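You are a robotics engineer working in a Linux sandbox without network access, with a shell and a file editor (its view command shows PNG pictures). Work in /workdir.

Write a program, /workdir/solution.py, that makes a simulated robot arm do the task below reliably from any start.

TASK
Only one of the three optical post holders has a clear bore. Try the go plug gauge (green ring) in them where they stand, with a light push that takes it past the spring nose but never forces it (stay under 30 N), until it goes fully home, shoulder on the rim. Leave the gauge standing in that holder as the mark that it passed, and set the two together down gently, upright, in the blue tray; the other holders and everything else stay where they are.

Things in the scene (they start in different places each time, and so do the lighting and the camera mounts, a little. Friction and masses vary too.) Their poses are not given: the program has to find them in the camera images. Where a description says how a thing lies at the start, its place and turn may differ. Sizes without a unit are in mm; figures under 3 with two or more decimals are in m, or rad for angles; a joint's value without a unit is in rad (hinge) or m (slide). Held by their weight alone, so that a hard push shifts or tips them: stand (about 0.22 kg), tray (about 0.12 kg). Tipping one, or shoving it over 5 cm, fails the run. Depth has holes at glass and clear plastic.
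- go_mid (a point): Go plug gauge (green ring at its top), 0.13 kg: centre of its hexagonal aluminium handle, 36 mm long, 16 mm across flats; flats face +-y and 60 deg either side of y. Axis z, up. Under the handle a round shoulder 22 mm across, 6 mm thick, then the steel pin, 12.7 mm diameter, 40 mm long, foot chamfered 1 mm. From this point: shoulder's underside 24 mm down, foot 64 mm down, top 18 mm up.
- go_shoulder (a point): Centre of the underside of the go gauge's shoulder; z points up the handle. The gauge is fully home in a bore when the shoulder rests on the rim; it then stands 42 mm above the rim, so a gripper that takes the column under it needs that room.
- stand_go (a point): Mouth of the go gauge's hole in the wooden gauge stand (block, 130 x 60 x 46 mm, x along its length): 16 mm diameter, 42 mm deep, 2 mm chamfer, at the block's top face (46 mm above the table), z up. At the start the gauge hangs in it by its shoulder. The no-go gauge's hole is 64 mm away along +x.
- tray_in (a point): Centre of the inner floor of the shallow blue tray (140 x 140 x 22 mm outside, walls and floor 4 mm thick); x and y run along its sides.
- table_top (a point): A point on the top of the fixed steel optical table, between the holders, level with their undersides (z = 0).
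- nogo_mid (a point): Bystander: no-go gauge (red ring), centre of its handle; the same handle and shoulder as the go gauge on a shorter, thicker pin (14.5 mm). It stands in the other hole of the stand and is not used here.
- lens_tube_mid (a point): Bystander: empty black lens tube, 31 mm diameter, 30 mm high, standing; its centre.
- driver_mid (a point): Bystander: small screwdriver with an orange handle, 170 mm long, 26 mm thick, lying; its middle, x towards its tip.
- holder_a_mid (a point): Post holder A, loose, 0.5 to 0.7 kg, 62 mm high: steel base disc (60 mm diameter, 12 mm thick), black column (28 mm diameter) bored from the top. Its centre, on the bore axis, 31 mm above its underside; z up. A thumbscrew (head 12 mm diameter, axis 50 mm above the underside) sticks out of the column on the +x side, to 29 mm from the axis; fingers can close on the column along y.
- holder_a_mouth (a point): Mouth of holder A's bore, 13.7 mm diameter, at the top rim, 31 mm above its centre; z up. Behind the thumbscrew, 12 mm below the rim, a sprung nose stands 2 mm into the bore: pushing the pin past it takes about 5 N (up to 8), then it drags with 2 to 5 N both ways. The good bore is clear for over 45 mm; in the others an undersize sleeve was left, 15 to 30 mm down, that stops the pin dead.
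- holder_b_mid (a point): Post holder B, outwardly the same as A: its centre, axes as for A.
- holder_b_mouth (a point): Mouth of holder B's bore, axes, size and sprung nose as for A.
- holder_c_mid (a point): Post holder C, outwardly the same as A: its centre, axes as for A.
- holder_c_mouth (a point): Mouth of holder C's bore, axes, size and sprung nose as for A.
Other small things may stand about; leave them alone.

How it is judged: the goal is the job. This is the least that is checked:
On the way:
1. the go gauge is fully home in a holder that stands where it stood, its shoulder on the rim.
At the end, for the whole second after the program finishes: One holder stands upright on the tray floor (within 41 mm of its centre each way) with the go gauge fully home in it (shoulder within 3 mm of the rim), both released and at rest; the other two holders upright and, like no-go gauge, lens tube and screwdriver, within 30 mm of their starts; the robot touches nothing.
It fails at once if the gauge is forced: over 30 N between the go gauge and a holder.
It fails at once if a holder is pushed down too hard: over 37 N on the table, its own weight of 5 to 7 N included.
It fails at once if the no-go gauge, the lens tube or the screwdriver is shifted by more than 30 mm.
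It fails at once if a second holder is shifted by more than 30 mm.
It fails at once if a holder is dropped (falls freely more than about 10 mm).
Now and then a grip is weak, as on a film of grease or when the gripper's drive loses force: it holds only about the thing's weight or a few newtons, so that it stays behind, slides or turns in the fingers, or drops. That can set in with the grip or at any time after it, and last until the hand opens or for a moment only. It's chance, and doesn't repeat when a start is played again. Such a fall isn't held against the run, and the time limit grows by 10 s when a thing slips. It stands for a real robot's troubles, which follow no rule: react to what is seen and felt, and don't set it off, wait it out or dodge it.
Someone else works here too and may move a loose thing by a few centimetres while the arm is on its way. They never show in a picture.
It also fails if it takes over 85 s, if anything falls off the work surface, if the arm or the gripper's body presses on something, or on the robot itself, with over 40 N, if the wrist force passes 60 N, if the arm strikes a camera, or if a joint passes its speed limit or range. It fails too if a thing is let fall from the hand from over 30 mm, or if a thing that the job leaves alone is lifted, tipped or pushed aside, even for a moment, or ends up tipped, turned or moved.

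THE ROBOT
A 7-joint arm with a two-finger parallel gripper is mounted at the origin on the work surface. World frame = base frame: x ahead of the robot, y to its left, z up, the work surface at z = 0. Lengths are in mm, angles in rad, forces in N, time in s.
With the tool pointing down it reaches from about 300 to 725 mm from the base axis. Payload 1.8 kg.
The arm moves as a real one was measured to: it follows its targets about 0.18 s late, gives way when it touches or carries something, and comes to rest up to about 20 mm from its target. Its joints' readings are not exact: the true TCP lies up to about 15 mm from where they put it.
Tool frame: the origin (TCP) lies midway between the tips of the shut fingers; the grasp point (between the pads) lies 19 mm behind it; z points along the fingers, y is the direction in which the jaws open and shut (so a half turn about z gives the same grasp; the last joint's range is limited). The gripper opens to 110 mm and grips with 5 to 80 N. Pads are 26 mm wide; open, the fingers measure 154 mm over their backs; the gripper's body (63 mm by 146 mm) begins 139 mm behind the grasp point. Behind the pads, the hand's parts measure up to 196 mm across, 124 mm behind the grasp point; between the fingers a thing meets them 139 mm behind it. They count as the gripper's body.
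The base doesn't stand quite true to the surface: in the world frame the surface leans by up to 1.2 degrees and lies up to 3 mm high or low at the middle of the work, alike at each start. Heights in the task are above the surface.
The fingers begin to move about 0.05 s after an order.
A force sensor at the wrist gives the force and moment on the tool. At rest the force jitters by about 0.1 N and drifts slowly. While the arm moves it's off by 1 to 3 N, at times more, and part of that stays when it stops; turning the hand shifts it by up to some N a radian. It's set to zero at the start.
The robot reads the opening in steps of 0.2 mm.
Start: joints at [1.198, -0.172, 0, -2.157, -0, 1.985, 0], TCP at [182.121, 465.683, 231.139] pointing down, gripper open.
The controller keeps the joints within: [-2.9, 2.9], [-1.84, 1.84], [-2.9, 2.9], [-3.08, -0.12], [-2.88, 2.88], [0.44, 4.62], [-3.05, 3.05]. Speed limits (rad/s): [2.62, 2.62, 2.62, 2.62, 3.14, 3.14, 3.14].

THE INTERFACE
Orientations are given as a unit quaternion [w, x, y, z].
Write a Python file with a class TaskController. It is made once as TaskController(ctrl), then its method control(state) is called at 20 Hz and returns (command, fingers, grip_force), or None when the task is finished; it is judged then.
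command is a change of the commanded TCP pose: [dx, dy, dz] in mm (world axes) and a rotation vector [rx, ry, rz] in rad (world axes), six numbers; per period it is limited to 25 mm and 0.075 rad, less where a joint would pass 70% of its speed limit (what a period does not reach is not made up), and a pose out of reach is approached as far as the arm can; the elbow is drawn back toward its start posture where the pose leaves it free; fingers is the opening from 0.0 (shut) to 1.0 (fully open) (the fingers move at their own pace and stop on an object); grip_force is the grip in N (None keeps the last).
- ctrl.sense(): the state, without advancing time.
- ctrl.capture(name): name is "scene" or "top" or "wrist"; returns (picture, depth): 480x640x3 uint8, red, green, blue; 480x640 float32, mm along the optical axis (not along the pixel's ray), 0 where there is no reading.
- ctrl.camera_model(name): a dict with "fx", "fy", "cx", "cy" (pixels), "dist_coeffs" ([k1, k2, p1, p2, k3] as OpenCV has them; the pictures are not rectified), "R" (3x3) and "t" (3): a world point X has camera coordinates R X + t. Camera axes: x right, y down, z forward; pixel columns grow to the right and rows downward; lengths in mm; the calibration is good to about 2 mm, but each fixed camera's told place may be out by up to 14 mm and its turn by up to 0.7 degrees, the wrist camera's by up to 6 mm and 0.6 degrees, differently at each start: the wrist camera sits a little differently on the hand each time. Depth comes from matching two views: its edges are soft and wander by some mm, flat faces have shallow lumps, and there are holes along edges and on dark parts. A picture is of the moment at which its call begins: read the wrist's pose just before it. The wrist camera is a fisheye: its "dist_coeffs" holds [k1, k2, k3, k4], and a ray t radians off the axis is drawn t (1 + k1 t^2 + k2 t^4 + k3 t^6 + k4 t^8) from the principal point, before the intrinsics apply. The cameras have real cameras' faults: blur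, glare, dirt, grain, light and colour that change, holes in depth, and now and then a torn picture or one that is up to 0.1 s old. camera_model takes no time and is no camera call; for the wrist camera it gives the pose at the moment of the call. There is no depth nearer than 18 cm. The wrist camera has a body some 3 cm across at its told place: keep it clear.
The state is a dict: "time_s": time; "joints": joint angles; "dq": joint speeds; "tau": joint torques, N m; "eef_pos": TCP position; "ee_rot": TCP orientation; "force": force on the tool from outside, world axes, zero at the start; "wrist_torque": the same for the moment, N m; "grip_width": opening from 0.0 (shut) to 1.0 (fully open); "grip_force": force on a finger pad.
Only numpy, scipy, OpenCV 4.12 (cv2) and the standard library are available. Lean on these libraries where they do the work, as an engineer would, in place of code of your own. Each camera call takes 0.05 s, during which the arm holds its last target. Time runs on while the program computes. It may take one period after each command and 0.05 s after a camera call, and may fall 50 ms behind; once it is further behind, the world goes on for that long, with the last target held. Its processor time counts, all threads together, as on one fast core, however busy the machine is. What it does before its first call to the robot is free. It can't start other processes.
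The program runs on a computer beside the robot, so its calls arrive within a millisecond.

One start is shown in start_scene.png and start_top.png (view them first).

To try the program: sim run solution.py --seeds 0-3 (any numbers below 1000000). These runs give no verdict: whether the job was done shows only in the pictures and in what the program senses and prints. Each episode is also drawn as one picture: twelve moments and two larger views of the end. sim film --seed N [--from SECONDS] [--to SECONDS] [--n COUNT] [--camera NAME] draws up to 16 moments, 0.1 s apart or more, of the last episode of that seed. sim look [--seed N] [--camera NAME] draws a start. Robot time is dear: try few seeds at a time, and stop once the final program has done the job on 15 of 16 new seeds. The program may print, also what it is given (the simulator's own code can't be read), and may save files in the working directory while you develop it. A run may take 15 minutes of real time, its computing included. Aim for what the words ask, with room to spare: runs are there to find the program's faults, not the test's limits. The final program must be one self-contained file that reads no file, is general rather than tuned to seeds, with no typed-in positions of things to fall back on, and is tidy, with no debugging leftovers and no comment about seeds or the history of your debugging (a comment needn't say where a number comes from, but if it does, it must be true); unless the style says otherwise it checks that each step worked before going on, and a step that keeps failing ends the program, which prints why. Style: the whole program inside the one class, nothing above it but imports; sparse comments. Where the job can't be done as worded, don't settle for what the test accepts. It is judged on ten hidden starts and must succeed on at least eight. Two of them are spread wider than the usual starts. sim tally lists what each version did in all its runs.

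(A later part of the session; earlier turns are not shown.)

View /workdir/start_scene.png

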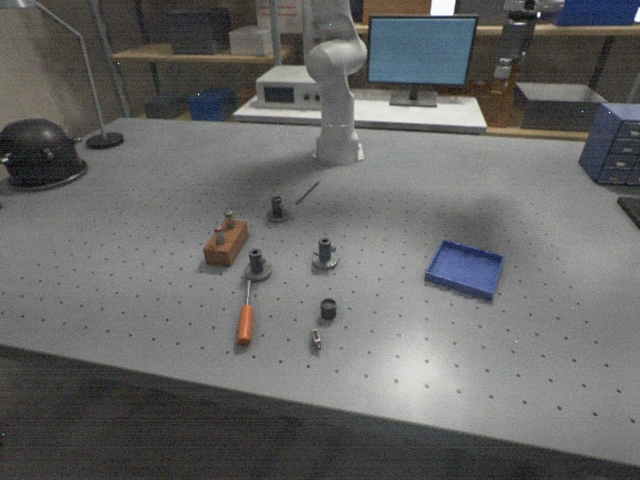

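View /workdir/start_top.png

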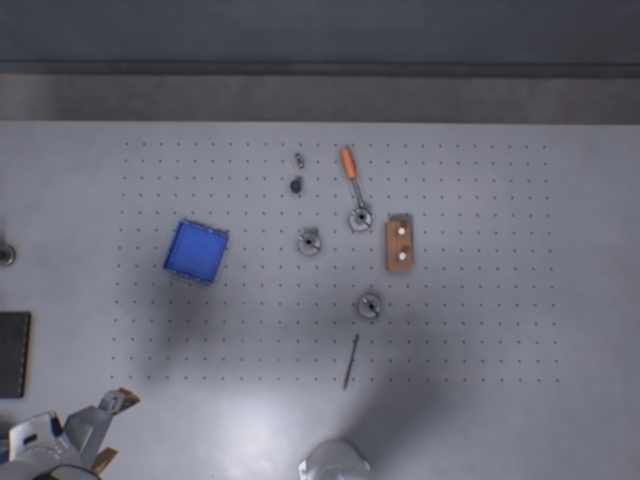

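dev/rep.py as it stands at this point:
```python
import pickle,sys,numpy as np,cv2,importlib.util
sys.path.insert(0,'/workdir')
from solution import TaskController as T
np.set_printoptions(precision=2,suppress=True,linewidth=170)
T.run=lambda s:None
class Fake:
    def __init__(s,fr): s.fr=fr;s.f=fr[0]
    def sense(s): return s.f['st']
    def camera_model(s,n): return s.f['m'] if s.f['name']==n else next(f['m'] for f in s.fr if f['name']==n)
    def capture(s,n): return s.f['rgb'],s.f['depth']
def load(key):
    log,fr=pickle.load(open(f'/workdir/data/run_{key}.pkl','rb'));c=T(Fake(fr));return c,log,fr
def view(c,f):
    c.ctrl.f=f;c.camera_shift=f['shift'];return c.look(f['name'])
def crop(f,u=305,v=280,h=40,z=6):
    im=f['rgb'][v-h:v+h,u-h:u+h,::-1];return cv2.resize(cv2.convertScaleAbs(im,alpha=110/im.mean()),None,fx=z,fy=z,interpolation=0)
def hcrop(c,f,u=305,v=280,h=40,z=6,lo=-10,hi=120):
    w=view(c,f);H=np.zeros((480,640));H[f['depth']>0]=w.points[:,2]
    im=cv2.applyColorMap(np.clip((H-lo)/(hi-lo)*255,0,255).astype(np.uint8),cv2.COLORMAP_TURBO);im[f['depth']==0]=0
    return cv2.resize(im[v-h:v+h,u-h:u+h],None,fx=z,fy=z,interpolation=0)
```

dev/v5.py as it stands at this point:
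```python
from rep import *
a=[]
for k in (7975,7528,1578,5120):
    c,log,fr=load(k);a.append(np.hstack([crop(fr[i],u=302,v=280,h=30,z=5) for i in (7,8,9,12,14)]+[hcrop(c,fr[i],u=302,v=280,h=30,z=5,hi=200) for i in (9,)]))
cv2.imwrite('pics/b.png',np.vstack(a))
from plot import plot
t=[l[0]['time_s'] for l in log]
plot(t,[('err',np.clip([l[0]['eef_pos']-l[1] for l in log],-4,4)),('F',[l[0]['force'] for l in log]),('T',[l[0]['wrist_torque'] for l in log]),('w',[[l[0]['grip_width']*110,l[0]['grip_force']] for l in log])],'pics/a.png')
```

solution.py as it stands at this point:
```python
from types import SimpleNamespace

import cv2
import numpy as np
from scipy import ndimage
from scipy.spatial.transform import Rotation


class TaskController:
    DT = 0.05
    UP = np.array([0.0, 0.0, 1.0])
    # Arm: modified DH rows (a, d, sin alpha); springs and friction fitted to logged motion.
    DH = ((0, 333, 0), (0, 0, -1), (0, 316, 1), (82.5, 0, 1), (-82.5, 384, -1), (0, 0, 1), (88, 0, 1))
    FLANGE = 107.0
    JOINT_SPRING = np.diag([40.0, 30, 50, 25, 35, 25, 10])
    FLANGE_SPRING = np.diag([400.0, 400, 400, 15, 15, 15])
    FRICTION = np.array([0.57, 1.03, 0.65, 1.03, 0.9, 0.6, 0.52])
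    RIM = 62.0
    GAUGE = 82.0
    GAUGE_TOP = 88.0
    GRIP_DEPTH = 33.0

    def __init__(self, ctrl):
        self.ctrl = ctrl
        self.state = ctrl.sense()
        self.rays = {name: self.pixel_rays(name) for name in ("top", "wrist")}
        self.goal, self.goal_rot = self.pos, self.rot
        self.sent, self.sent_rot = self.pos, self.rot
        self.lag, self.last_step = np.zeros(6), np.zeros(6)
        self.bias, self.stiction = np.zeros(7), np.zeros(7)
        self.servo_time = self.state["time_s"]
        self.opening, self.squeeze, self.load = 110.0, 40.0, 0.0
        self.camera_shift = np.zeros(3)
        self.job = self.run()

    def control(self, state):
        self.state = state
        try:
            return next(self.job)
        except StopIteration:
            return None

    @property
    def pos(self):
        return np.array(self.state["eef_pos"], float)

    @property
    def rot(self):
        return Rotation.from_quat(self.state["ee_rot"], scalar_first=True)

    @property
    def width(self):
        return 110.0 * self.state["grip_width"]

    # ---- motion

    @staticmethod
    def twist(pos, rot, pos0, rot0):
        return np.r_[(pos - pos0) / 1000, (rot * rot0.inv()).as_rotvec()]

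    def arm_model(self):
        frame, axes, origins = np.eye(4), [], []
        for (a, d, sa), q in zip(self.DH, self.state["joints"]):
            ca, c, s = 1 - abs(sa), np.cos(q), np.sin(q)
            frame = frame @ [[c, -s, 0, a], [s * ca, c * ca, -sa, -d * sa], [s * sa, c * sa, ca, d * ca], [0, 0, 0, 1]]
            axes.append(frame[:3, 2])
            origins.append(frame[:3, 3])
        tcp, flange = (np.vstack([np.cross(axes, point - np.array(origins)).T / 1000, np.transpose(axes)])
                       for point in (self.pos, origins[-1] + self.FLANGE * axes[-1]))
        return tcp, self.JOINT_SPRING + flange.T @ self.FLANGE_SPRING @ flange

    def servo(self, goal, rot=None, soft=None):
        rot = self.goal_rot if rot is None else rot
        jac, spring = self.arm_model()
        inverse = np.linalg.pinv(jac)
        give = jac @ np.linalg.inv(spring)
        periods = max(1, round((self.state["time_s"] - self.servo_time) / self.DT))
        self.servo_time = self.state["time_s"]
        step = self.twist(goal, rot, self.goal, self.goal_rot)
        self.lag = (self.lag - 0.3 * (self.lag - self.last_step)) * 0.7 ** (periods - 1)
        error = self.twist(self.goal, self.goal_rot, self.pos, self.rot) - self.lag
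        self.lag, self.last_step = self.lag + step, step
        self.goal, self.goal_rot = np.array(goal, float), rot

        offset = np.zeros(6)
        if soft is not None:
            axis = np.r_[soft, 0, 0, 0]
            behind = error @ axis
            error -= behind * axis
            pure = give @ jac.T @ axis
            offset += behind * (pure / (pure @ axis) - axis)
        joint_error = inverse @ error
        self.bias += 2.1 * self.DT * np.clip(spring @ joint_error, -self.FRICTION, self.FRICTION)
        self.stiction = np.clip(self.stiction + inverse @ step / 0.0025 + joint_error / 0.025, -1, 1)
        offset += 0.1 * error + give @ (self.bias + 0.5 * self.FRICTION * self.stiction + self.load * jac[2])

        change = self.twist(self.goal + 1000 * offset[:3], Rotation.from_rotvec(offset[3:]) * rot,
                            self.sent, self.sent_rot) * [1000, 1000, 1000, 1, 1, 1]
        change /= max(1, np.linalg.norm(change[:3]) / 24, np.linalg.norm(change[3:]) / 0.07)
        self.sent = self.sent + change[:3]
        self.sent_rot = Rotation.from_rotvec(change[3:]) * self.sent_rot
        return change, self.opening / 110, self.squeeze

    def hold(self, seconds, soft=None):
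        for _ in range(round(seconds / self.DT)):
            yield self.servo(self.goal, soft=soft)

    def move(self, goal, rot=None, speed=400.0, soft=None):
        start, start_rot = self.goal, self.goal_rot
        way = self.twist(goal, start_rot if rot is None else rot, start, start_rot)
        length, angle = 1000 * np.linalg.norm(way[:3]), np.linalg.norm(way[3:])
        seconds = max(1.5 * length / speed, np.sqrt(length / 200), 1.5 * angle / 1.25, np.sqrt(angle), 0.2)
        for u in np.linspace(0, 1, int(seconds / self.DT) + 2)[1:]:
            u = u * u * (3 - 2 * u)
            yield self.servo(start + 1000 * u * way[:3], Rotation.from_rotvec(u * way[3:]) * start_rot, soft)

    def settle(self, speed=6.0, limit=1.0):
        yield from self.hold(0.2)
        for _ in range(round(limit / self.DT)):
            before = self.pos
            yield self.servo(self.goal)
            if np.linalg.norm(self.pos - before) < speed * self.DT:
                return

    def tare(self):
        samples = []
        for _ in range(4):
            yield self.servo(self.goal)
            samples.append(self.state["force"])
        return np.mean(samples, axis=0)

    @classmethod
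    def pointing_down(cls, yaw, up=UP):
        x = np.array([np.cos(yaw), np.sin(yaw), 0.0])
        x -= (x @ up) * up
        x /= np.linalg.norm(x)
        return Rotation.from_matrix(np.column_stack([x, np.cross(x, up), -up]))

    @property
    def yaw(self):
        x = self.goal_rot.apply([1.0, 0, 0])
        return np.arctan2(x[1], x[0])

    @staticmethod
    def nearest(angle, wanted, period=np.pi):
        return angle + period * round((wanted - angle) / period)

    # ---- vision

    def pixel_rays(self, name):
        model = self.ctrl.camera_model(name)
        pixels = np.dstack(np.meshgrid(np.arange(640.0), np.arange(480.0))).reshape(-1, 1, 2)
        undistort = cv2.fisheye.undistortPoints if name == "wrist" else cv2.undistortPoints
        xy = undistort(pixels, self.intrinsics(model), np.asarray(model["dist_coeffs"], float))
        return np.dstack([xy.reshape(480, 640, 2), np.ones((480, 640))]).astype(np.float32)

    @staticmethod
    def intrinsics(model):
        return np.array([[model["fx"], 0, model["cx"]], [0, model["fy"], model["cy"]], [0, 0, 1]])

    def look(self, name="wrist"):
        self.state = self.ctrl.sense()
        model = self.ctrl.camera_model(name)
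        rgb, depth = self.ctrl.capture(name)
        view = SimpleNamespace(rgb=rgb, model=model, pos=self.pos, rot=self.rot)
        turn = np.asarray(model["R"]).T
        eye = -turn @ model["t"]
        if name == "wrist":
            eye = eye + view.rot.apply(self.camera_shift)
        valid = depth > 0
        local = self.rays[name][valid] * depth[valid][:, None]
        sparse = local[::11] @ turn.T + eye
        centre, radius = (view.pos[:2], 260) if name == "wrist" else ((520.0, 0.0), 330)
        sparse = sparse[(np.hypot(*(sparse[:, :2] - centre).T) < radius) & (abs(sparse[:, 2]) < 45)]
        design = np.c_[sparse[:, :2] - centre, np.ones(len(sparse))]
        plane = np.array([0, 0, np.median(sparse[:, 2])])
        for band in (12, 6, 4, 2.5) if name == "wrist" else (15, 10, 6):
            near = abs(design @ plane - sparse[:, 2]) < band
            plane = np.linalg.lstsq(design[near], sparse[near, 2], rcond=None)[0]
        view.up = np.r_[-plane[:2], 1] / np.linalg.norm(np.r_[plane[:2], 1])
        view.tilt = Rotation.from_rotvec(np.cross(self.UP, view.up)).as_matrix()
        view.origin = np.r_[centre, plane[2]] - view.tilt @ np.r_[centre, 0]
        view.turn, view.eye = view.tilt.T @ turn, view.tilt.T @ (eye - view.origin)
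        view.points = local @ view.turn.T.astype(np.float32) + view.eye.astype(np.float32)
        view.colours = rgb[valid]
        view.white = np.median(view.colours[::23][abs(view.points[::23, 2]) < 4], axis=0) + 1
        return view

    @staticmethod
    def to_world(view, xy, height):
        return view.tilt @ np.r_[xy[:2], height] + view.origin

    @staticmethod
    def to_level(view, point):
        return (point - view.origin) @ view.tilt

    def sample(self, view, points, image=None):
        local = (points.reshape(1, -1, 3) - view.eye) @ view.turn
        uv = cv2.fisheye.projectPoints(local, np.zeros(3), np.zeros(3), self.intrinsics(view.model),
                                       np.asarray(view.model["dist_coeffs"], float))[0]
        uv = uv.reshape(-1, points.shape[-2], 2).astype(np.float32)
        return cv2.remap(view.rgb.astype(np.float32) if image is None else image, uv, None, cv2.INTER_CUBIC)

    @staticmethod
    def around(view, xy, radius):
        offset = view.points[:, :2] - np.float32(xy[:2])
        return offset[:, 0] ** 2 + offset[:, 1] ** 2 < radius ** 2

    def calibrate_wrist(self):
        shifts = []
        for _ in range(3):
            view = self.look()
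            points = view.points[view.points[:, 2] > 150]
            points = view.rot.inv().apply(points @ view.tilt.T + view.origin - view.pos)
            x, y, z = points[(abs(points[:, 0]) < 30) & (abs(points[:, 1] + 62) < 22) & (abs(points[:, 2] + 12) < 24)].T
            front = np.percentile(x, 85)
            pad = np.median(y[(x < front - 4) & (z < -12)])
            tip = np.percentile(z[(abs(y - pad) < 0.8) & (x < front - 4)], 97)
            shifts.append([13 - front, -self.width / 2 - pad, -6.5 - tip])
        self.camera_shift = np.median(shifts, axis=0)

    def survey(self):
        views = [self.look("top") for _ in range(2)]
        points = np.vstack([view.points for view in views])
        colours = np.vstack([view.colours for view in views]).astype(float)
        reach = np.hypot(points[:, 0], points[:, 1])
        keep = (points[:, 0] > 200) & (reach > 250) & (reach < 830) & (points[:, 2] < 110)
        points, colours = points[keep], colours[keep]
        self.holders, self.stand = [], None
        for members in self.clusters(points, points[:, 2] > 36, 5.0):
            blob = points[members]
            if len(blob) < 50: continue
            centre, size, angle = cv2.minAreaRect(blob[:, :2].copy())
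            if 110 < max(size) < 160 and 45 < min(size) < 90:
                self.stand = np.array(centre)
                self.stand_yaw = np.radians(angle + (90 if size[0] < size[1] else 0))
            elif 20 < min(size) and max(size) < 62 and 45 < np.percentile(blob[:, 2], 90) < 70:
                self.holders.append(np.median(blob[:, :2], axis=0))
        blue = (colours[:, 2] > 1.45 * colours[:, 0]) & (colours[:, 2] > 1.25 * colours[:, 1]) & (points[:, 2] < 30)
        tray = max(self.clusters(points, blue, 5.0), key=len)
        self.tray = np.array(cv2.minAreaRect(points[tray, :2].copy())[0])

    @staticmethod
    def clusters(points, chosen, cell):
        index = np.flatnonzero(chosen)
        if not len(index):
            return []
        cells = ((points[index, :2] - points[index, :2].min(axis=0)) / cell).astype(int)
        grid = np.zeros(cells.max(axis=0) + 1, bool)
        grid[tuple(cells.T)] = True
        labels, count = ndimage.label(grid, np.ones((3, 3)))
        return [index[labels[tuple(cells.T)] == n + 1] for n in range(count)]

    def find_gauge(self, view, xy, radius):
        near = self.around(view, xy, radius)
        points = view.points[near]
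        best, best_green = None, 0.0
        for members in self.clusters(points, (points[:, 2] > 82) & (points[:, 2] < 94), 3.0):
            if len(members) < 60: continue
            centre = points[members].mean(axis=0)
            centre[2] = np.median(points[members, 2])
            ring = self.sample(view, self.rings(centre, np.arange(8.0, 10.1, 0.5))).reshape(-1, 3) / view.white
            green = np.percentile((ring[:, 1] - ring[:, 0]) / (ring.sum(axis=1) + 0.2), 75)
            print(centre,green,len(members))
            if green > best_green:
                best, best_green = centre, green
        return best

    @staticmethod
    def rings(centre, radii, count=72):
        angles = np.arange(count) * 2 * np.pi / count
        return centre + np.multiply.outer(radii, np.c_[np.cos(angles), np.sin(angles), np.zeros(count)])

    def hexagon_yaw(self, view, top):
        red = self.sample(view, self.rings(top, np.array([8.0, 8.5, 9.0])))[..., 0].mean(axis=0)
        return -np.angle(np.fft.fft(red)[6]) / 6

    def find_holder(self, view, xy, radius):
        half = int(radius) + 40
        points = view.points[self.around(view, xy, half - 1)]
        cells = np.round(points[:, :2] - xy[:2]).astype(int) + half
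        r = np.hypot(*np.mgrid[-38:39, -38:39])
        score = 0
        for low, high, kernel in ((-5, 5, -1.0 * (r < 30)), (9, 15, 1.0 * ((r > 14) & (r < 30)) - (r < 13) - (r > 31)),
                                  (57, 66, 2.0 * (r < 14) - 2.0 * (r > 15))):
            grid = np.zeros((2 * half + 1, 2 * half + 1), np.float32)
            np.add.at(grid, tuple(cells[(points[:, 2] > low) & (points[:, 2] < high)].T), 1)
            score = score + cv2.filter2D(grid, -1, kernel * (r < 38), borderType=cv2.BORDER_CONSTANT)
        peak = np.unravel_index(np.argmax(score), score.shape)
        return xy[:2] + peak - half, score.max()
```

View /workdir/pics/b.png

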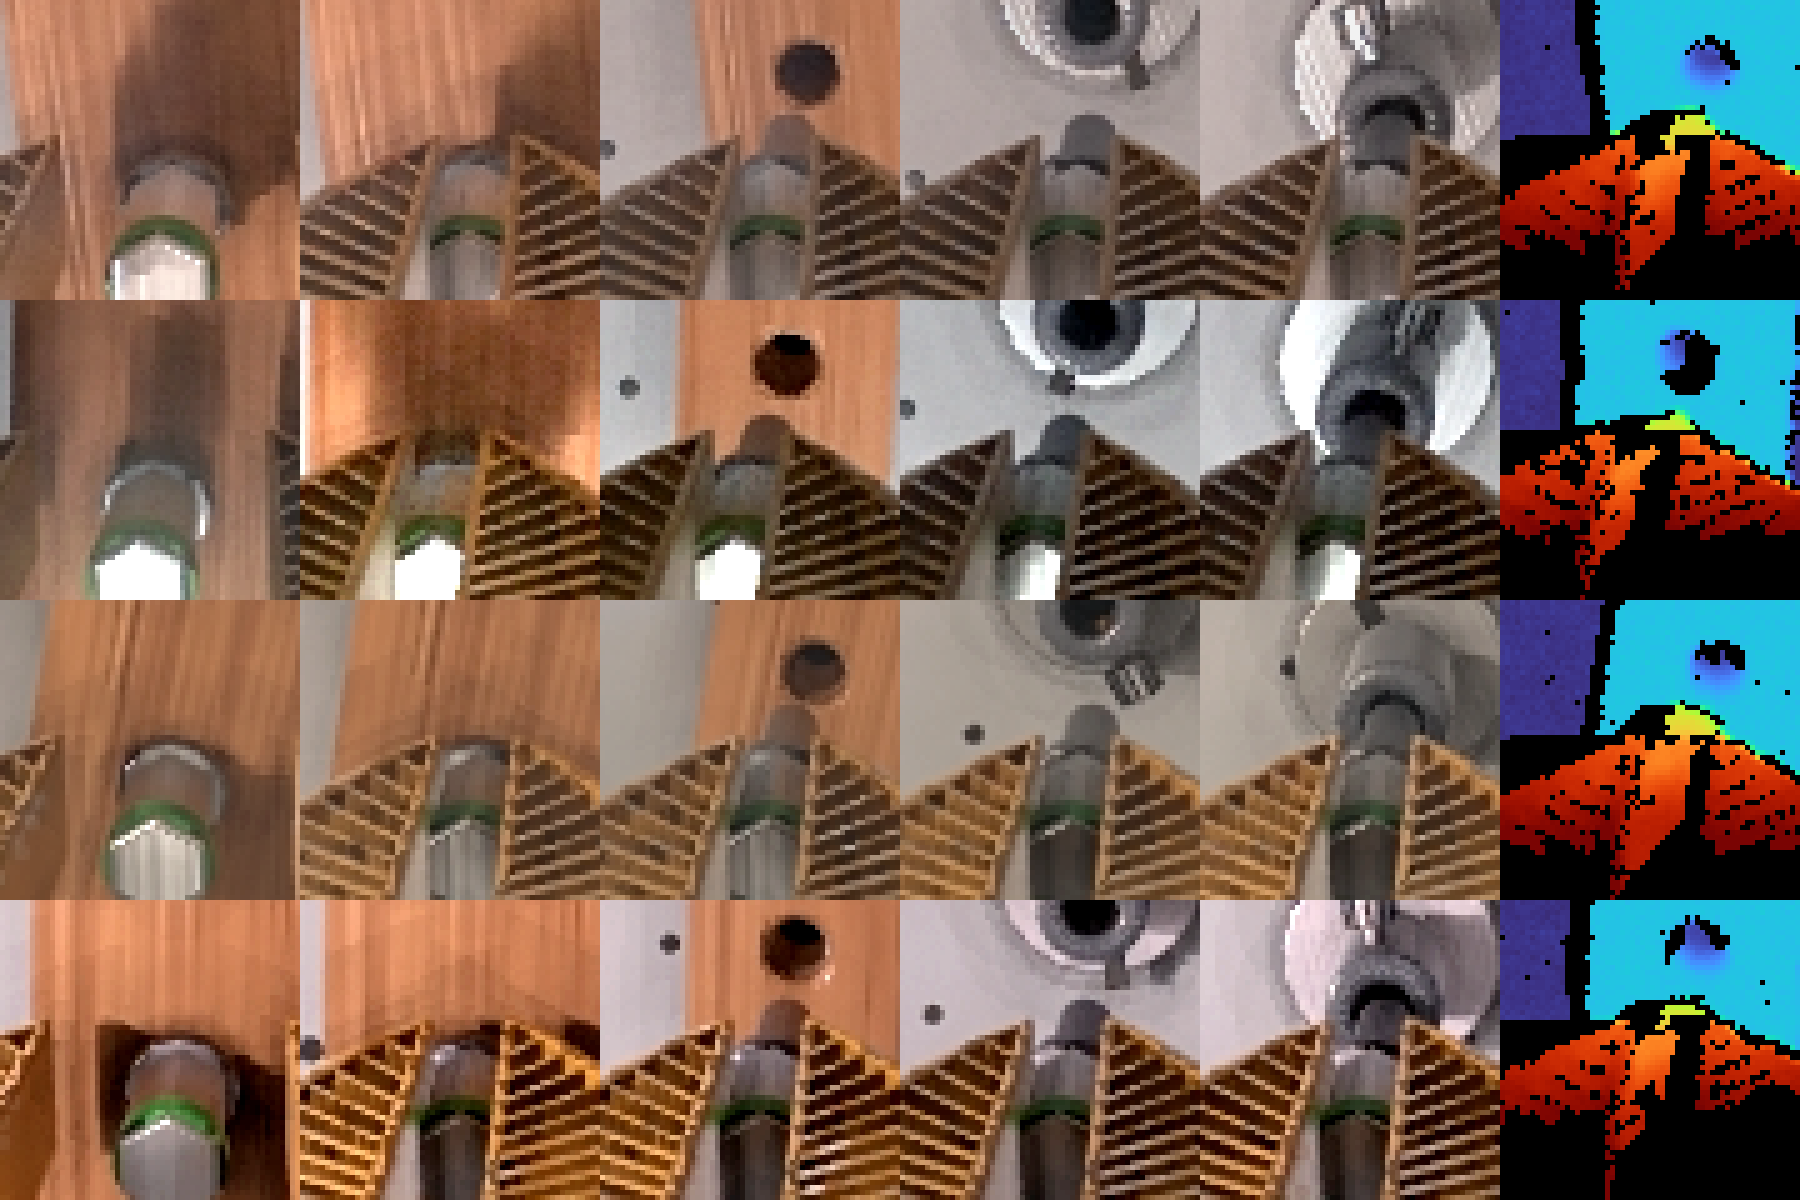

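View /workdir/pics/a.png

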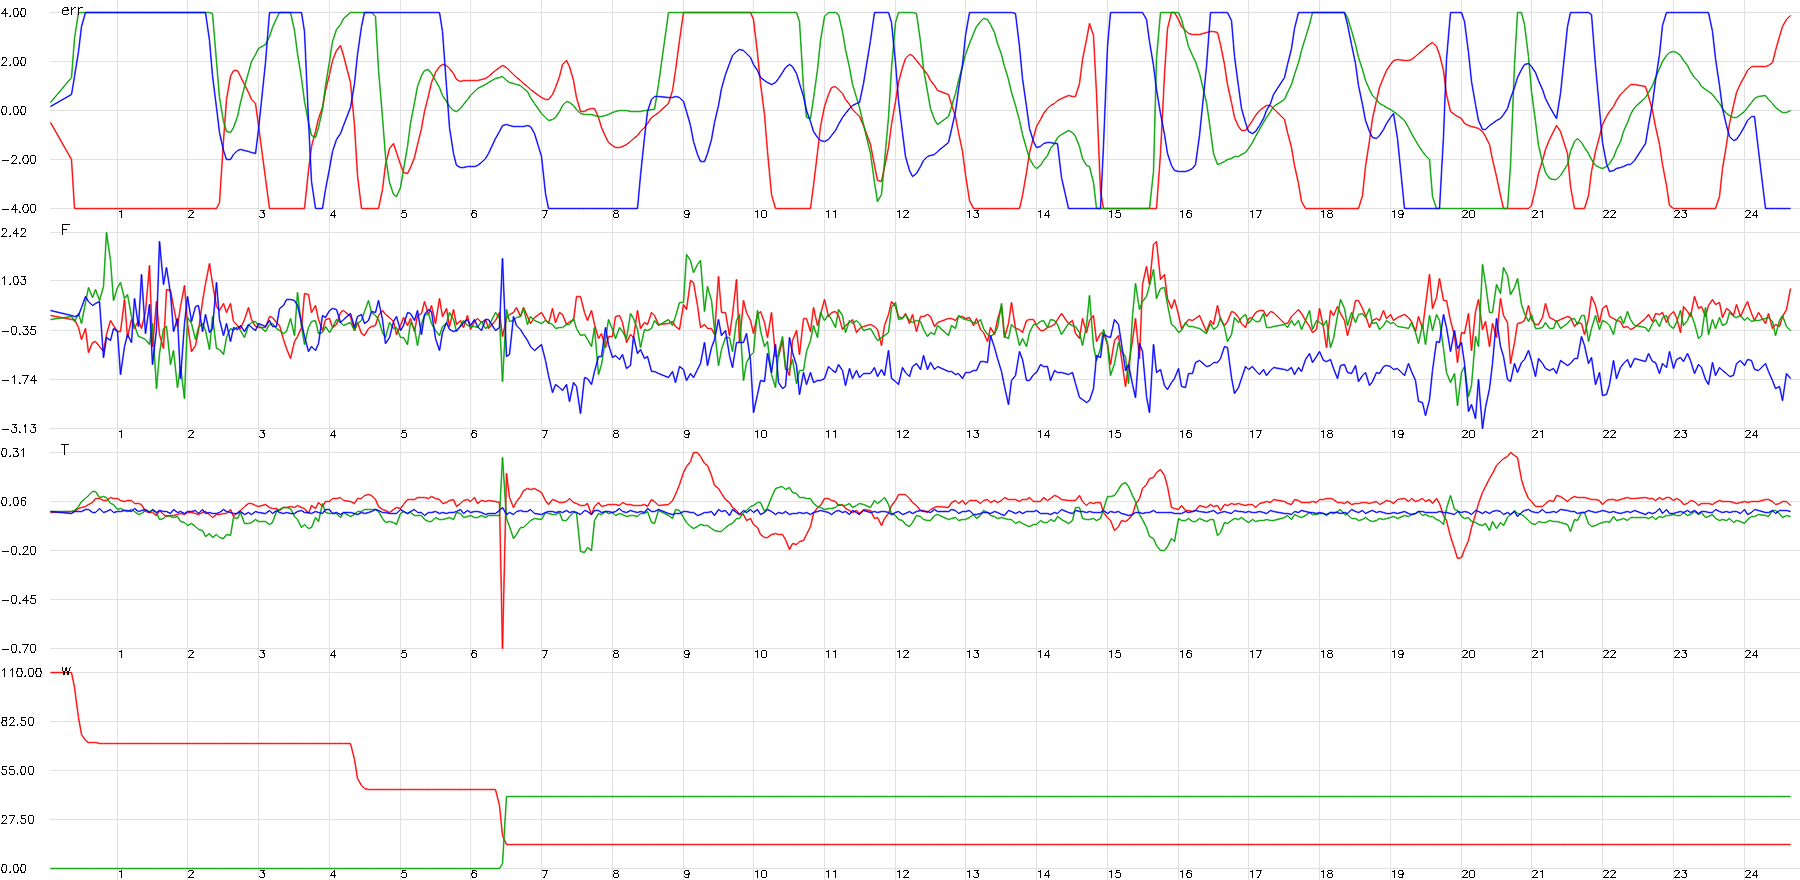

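```bash
cd /workdir; python3 - <<'E'
s=open('solution.py').read()
i=s.index("    def sample(self");j=s.index("    @staticmethod\n    def around")
s=s[:i]+'''    def sample(self, view, points):
        local = (points.reshape(1, -1, 3) - view.eye) @ view.turn
        uv = cv2.fisheye.distortPoints(local[..., :2] / local[..., 2:], self.intrinsics(view.model),
                                       np.asarray(view.model["dist_coeffs"], float))
        uv = uv.reshape(-1, points.shape[-2], 2).astype(np.float32)
        return cv2.remap(view.image, uv, None, cv2.INTER_CUBIC).reshape(points.shape) / view.white

    def fit_circle(self, view, centre, axes, span, radii, angles, merit):
        """Slide rings over a plane; return the centre whose colours `merit` likes best, and its merit."""
        spokes = np.multiply.outer(radii, np.c_[np.cos(angles), np.sin(angles)] @ axes)
        for span, step in ((span, 0.6), ((0.6, 0.6), 0.15)):
            shifts = np.dstack(np.meshgrid(*(np.arange(-s, s + 0.01, step) for s in span))).reshape(-1, 2) @ axes
            merits = merit(self.sample(view, centre + shifts[:, None, None] + spokes))
            centre = centre + shifts[np.argmax(merits)]
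        return centre, merits.max()

    def find_bore(self, view, xy):
        def darker_inside(colours):
            grey = np.log(np.maximum(colours.mean(axis=-1), 0) + 0.1)
            return np.clip(grey[:, 1] - grey[:, 0], -0.9, 0.9).mean(axis=-1)

        return self.fit_circle(view, np.r_[xy, self.RIM], np.eye(3)[:2], (3.6, 3.6), [6.0, 7.7],
                               np.radians(np.arange(0, 360, 10)), darker_inside)

    def gauge_in_hand(self, view, expected):
        tool = view.tilt.T @ view.rot.as_matrix()
        tcp = self.to_level(view, view.pos)
        points = (view.points[self.around(view, tcp, 30)] - tcp) @ tool
        top = points[(abs(points[:, 0] - expected[0] + 1) < 5) & (abs(points[:, 1]) < 4.5) & (points[:, 2] < 0)]
        z = np.median(top[:, 2]) if len(top)>10 else expected[2]

        def green(colours):
            return ((colours[..., 1] - (colours[..., 0] + colours[..., 2]) / 2) / (colours.sum(axis=-1) + 0.2)).mean(axis=(1, 2))

        def edge(colours):
            jump = (colours[:, 1] - colours[:, 0]) / (colours.sum(axis=1) + 0.2)
            return np.sqrt(np.linalg.norm(jump.reshape(len(jump), 5, -1, 3).mean(axis=2), axis=-1)).mean(axis=-1) ** 2

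        ring, g = self.fit_circle(view, tcp + tool @ [expected[0], 0, z + 4], tool.T[:2], (7.2, 0), [9.0, 10.0], np.radians(np.arange(-40, 41, 10)), green)
        foot, e = self.fit_circle(view, tcp + tool @ [expected[0], 0, z + 81], tool.T[:2], (3.6, 1.2), [5.55, 7.15], np.radians(np.linspace(-95, 75, 20)), edge)
        return len(top), z, (ring - tcp) @ tool, g, (foot - tcp) @ tool, e

'''+s[j:]
s=s.replace(".reshape(-1, 3) / view.white",".reshape(-1, 3)").replace("SimpleNamespace(rgb=rgb,","SimpleNamespace(image=rgb.astype(np.float32),").replace("            print(centre,green,len(members))\n","")
open('solution.py','w').write(s)
E
cat > dev/v6.py <<'E'
from rep import *
import time
for k in (7975,7528,1578,5120):
    c,log,fr=load(k);print(k)
    v=view(c,fr[6]);top=c.find_gauge(v,c.to_level(v,v.pos),60);W=c.to_world(v,top,top[2])
    v=view(c,fr[8]);g=v.rot.inv().apply(W-v.pos);print('kin top',g,'foot',g-81*v.rot.inv().apply(v.up))
    for i in range(9,len(fr)):
        t=time.time();v=view(c,fr[i]);t1=time.time();r=c.gauge_in_hand(v,g);t2=time.time();o=''
        if i>10:
            xy,sc=c.find_holder(v,c.to_level(v,v.pos)[:2],60);b,m=c.find_bore(v,xy);o=f'{xy-b[:2]} {sc} {c.to_world(v,b,62)} {m:.2f}'
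        print(i,r[0],'%.1f'%r[1],r[2],'%.3f'%r[3],r[4],'%.2f'%r[5],o)
print(t1-t,t2-t1,time.time()-t2)
E
python3 dev/v6.py
```

```text
7975
kin top [ -0.86  -0.42 -31.07] foot [-0.77 -0.51 49.93]
9 7 -31.1 [ -3.26   0.3  -27.07] 0.061 [-3.41 -0.3  49.93] 0.22 
10 8 -31.1 [ -3.56   0.3  -27.07] 0.057 [-3.41 -0.15 49.93] 0.22 
11 5 -31.1 [ -3.56   0.3  -27.07] 0.066 [-3.41 -0.45 49.93] 0.43 [0.45 0.3 ] 962.0 [434.7   20.87  67.46] 0.80
12 5 -31.1 [ -3.41   0.3  -27.07] 0.066 [-3.41 -0.45 49.93] 0.47 [0.45 0.  ] 1000.0 [434.36  21.23  67.35] 0.83
13 5 -31.1 [ -3.71   0.45 -27.07] 0.066 [-3.41 -0.3  49.93] 0.45 [0.3  0.15] 1022.0 [434.5   21.34  67.36] 0.83
14 7 -31.1 [ -3.71   0.6  -27.07] 0.080 [ 0.64  1.35 49.93] 0.65 [0. 0.] 861.0 [435.09  21.33  66.91] 0.46
15 6 -31.1 [ -3.41   0.45 -27.07] 0.060 [-3.41 -0.15 49.93] 0.29 [0.  0.6] 896.0 [548.12 110.63  65.63] 0.83
16 6 -31.1 [ -3.71   0.6  -27.07] 0.062 [-3.41 -0.3  49.93] 0.40 [-0.15 -0.3 ] 1003.0 [547.41 111.44  65.56] 0.81
17 6 -31.1 [ -3.71  -0.15 -27.07] 0.060 [-3.41 -0.15 49.93] 0.40 [0. 0.] 1011.0 [547.51 111.53  65.78] 0.82
18 6 -31.1 [ -3.71   0.6  -27.07] 0.053 [ 0.04  1.8  49.93] 0.35 [0.15 0.6 ] 828.0 [547.42 110.75  65.3 ] 0.31
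19 6 -31.1 [ -3.41   0.6  -27.07] 0.051 [-3.41 -0.45 49.93] 0.37 [0.3 0.3] 947.0 [ 676.59 -132.75   67.8 ] 0.84
20 6 -31.1 [ -3.56  -0.3  -27.07] 0.051 [-3.26 -0.45 49.93] 0.37 [ 0.75 -0.45] 1016.0 [ 676.25 -132.25   67.53] 0.73
21 7 -31.1 [ -3.41   0.3  -27.07] 0.053 [-3.41 -0.45 49.93] 0.36 [0.  0.3] 977.0 [ 676.15 -132.17   67.53] 0.78
22 6 -31.1 [ -3.56   0.15 -27.07] 0.053 [-0.11  1.2  49.93] 0.39 [-1.35  1.2 ] 857.0 [ 677.26 -132.61   67.43] 0.25
7528
kin top [ -0.5    0.42 -30.58] foot [-0.56  0.41 50.42]
9 6 -30.6 [ -3.95  -0.6  -26.58] 0.104 [-4.4   0.   50.42] 0.59 
10 8 -30.6 [ -3.8    0.   -26.58] 0.108 [-4.25 -0.   50.42] 0.59 
11 9 -30.6 [ -4.4    0.3  -26.58] 0.112 [-4.4  -0.   50.42] 0.72 [-0.15  0.45] 980.0 [463.55  26.98  66.83] 0.90
12 13 -10.4 [-8.3   0.3  -6.36] 0.017 [ 1.75 -0.6  70.64] 0.29 [-0.15  0.9 ] 929.0 [463.01  26.34  66.22] 0.90
13 10 -30.6 [ -4.25   0.3  -26.58] 0.121 [-4.4   0.   50.42] 0.73 [0.75 0.15] 950.0 [462.95  26.05  66.24] 0.90
14 9 -30.6 [ -4.4    0.45 -26.58] 0.108 [ 1.6   1.5  50.42] 1.12 [ 0.   -0.15] 943.0 [463.74  26.61  65.9 ] 0.59
15 7 -30.6 [ -4.4   -0.3  -26.58] 0.058 [-4.25 -0.   50.42] 0.56 [-0.45 -0.15] 973.0 [573.67  85.3   65.98] 0.72
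16 8 -30.6 [ -4.25  -0.6  -26.58] 0.125 [-4.4  -0.   50.42] 0.77 [0.75 0.45] 981.0 [572.46  84.7   65.35] 0.90
17 8 -30.6 [ -3.95  -0.6  -26.58] 0.112 [-4.4   0.   50.42] 0.77 [0.75 0.9 ] 915.0 [572.5   84.39  65.38] 0.90
18 5 -30.6 [ -3.95  -0.6  -26.58] 0.139 [ 0.4   0.3  50.42] 1.18 [-0.9  -0.45] 877.0 [573.4   85.44  64.94] 0.56
19 6 -30.6 [ -3.95  -0.6  -26.58] 0.136 [-4.55 -0.   50.42] 0.43 [0.75 0.6 ] 970.0 [699.3  102.77  65.53] 0.86
20 5 -30.6 [ -3.95  -0.45 -26.58] 0.140 [-4.4  -0.   50.42] 0.75 [0.6  0.75] 1049.0 [698.59 102.3   64.84] 0.90
21 5 -30.6 [ -3.95  -0.6  -26.58] 0.133 [-4.4   0.   50.42] 0.75 [-0.15 -0.15] 1063.0 [699.46 102.31  64.85] 0.90
22 12 -11.1 [-8.3  -0.15 -7.09] 0.020 [-4.1  -0.3  69.91] 0.95 [-0.6   0.75] 925.0 [700.29 102.19  64.54] 0.56
1578
kin top [ -0.81  -0.91 -31.03] foot [-0.7  -0.91 49.97]
9 5 -31.0 [ -1.86  -0.45 -27.03] 0.064 [-1.86  0.15 49.97] 0.21 
10 6 -31.0 [ -1.71  -0.6  -27.03] 0.061 [-1.86  0.15 49.97] 0.21 
11 7 -31.0 [ -2.01  -0.3  -27.03] 0.072 [-1.71  0.   49.97] 0.37 [-0.6   0.75] 1051.0 [394.28 212.88  67.23] 0.79
12 5 -31.0 [ -1.86  -0.45 -27.03] 0.072 [-1.71  0.   49.97] 0.38 [0.15 0.  ] 1106.0 [393.72 213.93  67.05] 0.79
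13 9 -31.0 [ -2.01  -0.3  -27.03] 0.075 [-1.71  0.   49.97] 0.38 [0.15 0.9 ] 1096.0 [394.01 214.    67.2 ] 0.75
14 6 -31.0 [ -1.86  -0.45 -27.03] 0.068 [-1.11 -0.15 49.97] 0.56 [-0.9  0.6] 1029.0 [394.42 213.8   66.7 ] 0.25
15 7 -31.0 [ -1.71  -0.45 -27.03] 0.050 [-1.71  0.   49.97] 0.35 [0.3 0. ] 1035.0 [462.5   22.03  68.25] 0.68
16 7 -31.0 [ -1.86  -0.45 -27.03] 0.052 [-1.71 -0.15 49.97] 0.37 [-0.15 -0.15] 1062.0 [462.12  22.16  67.94] 0.71
17 9 -31.0 [ -1.71  -0.3  -27.03] 0.050 [-1.71 -0.15 49.97] 0.37 [-0.15 -0.45] 1089.0 [462.15  22.5   68.  ] 0.65
18 7 -31.0 [ -1.71  -0.45 -27.03] 0.049 [-1.41 -0.3  49.97] 0.48 [-0.45 -1.05] 967.0 [462.17  23.01  67.65] 0.27
19 7 -31.0 [ -1.86  -0.3  -27.03] 0.058 [-1.26 -1.2  49.97] 0.26 [0.45 0.15] 939.0 [ 519.79 -122.64   69.18] 0.75
20 6 -31.0 [ -1.71  -0.3  -27.03] 0.061 [-1.71 -0.15 49.97] 0.36 [-0.45  0.45] 954.0 [ 519.59 -122.69   69.1 ] 0.70
21 8 -31.0 [ -1.86  -0.3  -27.03] 0.059 [-1.71 -0.15 49.97] 0.35 [-0.45  0.3 ] 953.0 [ 519.63 -122.59   69.07] 0.70
22 8 -31.0 [ -1.86  -0.15 -27.03] 0.058 [ 1.74 -1.8  49.97] 0.48 [-0.6 -0.3] 849.0 [ 520.34 -121.7    69.08] 0.31
5120
kin top [ -0.49   0.61 -31.3 ] foot [-0.57  0.59 49.7 ]
9 3 -31.3 [ -3.19  -0.6  -27.3 ] 0.145 [-3.34  0.3  49.7 ] 0.39 
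10 4 -31.3 [ -3.19  -0.6  -27.3 ] 0.152 [-3.34  0.45 49.7 ] 0.37 
11 2 -31.3 [ -4.09  -0.3  -27.3 ] 0.225 [-3.34  0.15 49.7 ] 0.58 [0.15 0.9 ] 947.0 [ 493.96 -228.86   69.5 ] 0.90
12 5 -31.3 [ -3.34  -0.6  -27.3 ] 0.139 [-3.34  0.3  49.7 ] 0.58 [-0.75  0.45] 1008.0 [ 494.28 -228.53   69.64] 0.90
13 3 -31.3 [ -4.09  -0.3  -27.3 ] 0.226 [-3.34  0.15 49.7 ] 0.59 [1.05 0.6 ] 975.0 [ 493.41 -228.77   69.76] 0.90
14 0 -31.3 [ -3.34  -0.3  -27.3 ] 0.132 [ 0.71 -0.75 49.7 ] 1.05 [-1.05  0.15] 860.0 [ 494.73 -228.91   69.81] 0.51
15 6 -31.3 [ -3.49  -0.6  -27.3 ] 0.140 [-3.34  0.15 49.7 ] 0.58 [0.3 0. ] 990.0 [ 612.65 -153.97   68.14] 0.90
16 4 -31.3 [ -4.09  -0.3  -27.3 ] 0.162 [-3.34  0.15 49.7 ] 0.58 [0.  0.6] 975.0 [ 613.11 -153.8    68.25] 0.90
17 4 -31.3 [ -4.09  -0.15 -27.3 ] 0.129 [-3.34  0.3  49.7 ] 0.59 [0.15 0.75] 970.0 [ 612.96 -153.85   68.24] 0.90
18 4 -31.3 [ -4.09  -0.3  -27.3 ] 0.163 [-0.04  1.2  49.7 ] 0.89 [-0.75  0.9 ] 884.0 [ 613.46 -153.67   68.  ] 0.31
19 4 -31.3 [ -3.19  -0.45 -27.3 ] 0.117 [-3.34  0.3  49.7 ] 0.58 [0.3 0. ] 1001.0 [653.62  43.72  66.11] 0.90
20 3 -31.3 [ -3.19  -0.3  -27.3 ] 0.123 [-3.34  0.3  49.7 ] 0.60 [0.15 0.45] 1110.0 [654.06  44.21  66.11] 0.90
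21 6 -31.3 [ -3.19  -0.6  -27.3 ] 0.129 [-3.34  0.3  49.7 ] 0.60 [0.  0.9] 1140.0 [654.3   43.92  66.11] 0.90
22 6 -31.3 [ -3.34  -0.6  -27.3 ] 0.131 [ 0.86  1.5  49.7 ] 0.86 [-0.6  0.9] 930.0 [654.11  43.89  65.71] 0.44
0.014296531677246094 0.00487971305847168 0.04191303253173828
```

```bash
cd /workdir; cat > dev/v7.py <<'E'
from rep import *
rows=[]
def patch(c,v,ctr,rs,h=20):
    g=np.mgrid[h:-h:240j,h:-h:240j];P=np.dstack([ctr[0]+g[0],ctr[1]+g[1],np.full((240,240),ctr[2])])
    im=np.clip(c.sample(v,P)*130,0,255).astype(np.uint8)[...,::-1].copy()
    for r in rs:
        for a in np.arange(0,6.28,.2): cv2.circle(im,(int(120+r*120/h*np.cos(a)),int(120+r*120/h*np.sin(a))),0,(0,255,255))
    return im
if __name__=='__main__':
  for k in (7975,7528,1578,5120):
    c,log,fr=load(k);r=[]
    v=view(c,fr[6]);top=c.find_gauge(v,c.to_level(v,v.pos),60);W=c.to_world(v,top,top[2])
    for i in (5,6,7,8):
        v=view(c,fr[i]);r.append(patch(c,v,c.to_level(v,W),[9.24]))
    for i in (11,12,16,20):
        v=view(c,fr[i]);xy,sc=c.find_holder(v,c.to_level(v,v.pos)[:2],60);b,m=c.find_bore(v,xy);r.append(patch(c,v,b,[6.85,14]))
    rows.append(np.hstack(r))
  cv2.imwrite('pics/b.png',np.vstack(rows))
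E
python3 dev/v7.py
```

View /workdir/pics/b.png

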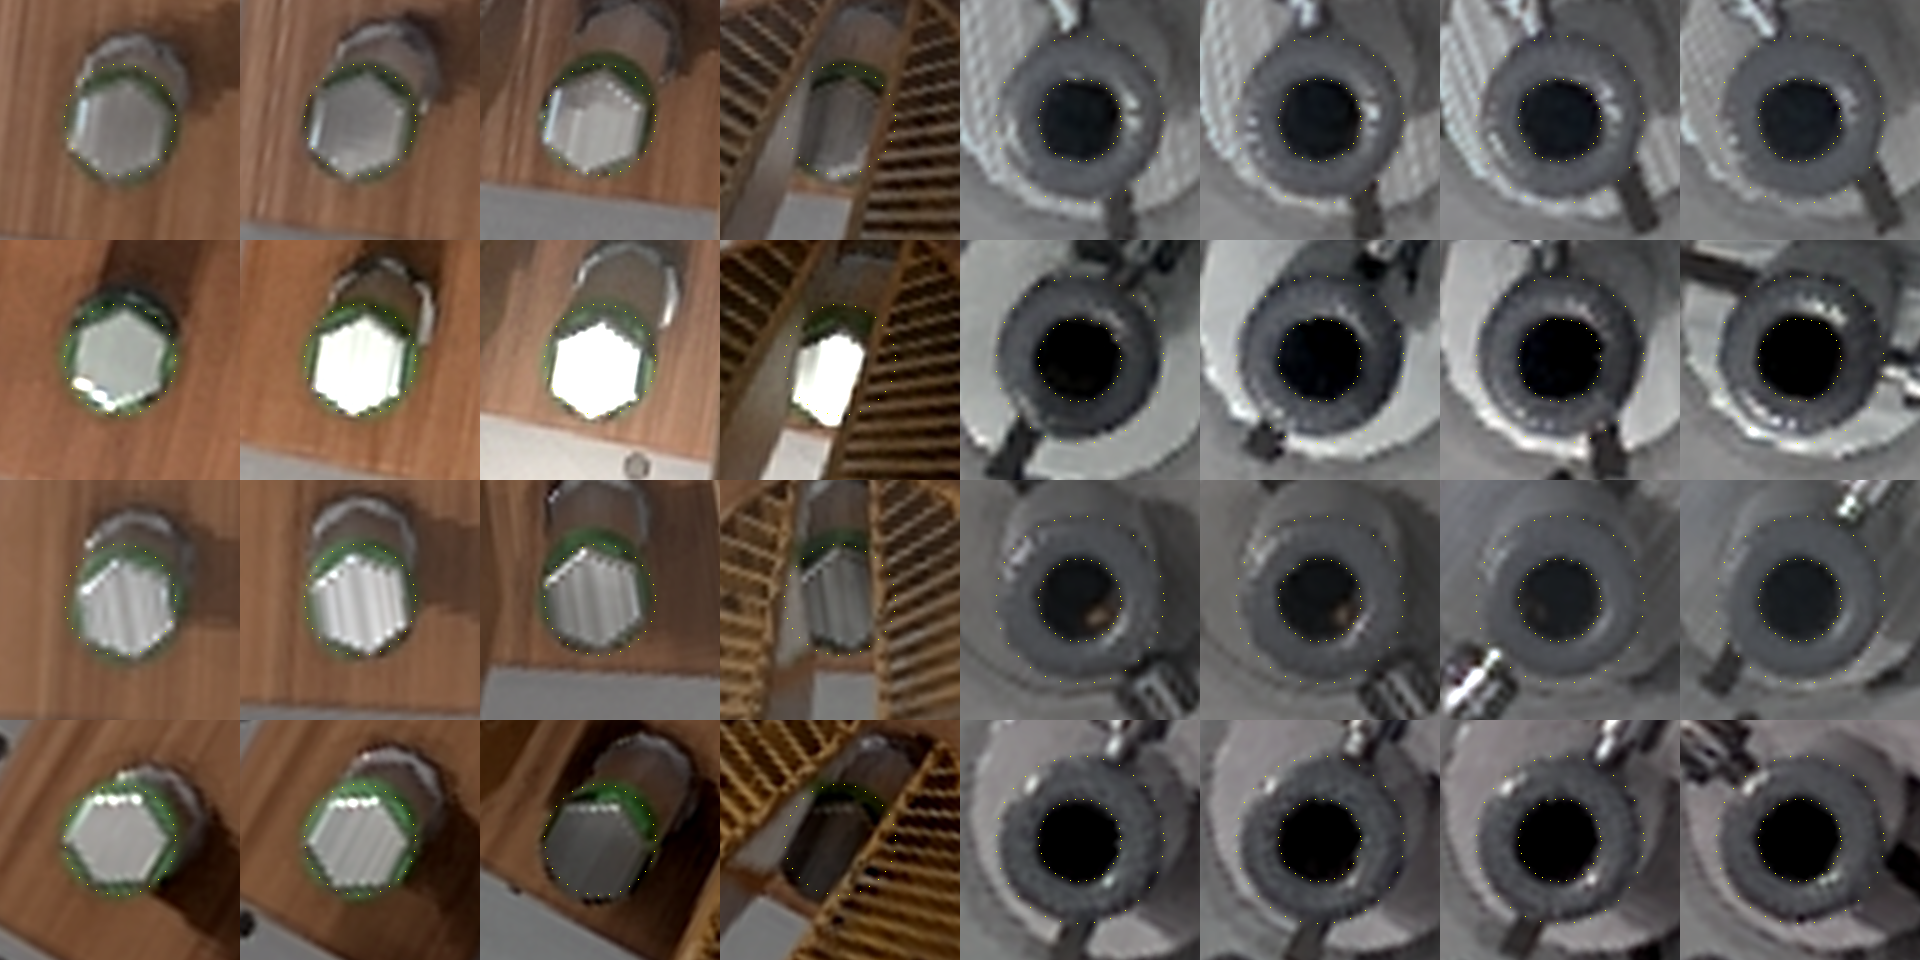

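```bash
cd /workdir; cat > dev/v8.py <<'E'
from rep import *
def proj(c,v,P):
    l=(P[None]-v.eye)@v.turn;return cv2.fisheye.distortPoints(l[...,:2]/l[...,2:],c.intrinsics(v.model),v.model['dist_coeffs'])[0]
R=[]
for k in (7975,7528,1578,5120):
    c,log,fr=load(k);r=[]
    v=view(c,fr[6]);top=c.find_gauge(v,c.to_level(v,v.pos),60);W=c.to_world(v,top,top[2])
    v=view(c,fr[8]);g=v.rot.inv().apply(W-v.pos)
    for i in (7,8,12):
        v=view(c,fr[i]);o=c.gauge_in_hand(view(c,fr[11]),g)[4]
        im=fr[i]['rgb'][240:320,282:322,::-1];im=cv2.resize(cv2.convertScaleAbs(im,alpha=110/im.mean()),None,fx=8,fy=8,interpolation=cv2.INTER_CUBIC)
        tool=v.tilt.T@v.rot.as_matrix();tcp=c.to_level(v,v.pos)
        for dz,rad,n in ((0,9.24,6),(36,11,30),(42,11,30),(81,6.35,24)):
            P=c.rings(np.array([o[0],o[1],g[2]+dz]),np.array(rad),n)@tool.T+tcp
            for p in proj(c,v,P): cv2.circle(im,tuple(((p-[282,240]+.5)*8).astype(int)),2 if n==6 else 1,(0,255,255),-1)
        r.append(im)
    R.append(np.hstack(r))
cv2.imwrite('pics/b.png',np.vstack([np.hstack(R[:2]),np.hstack(R[2:])]))
E
python3 dev/v8.py
```

View /workdir/pics/b.png

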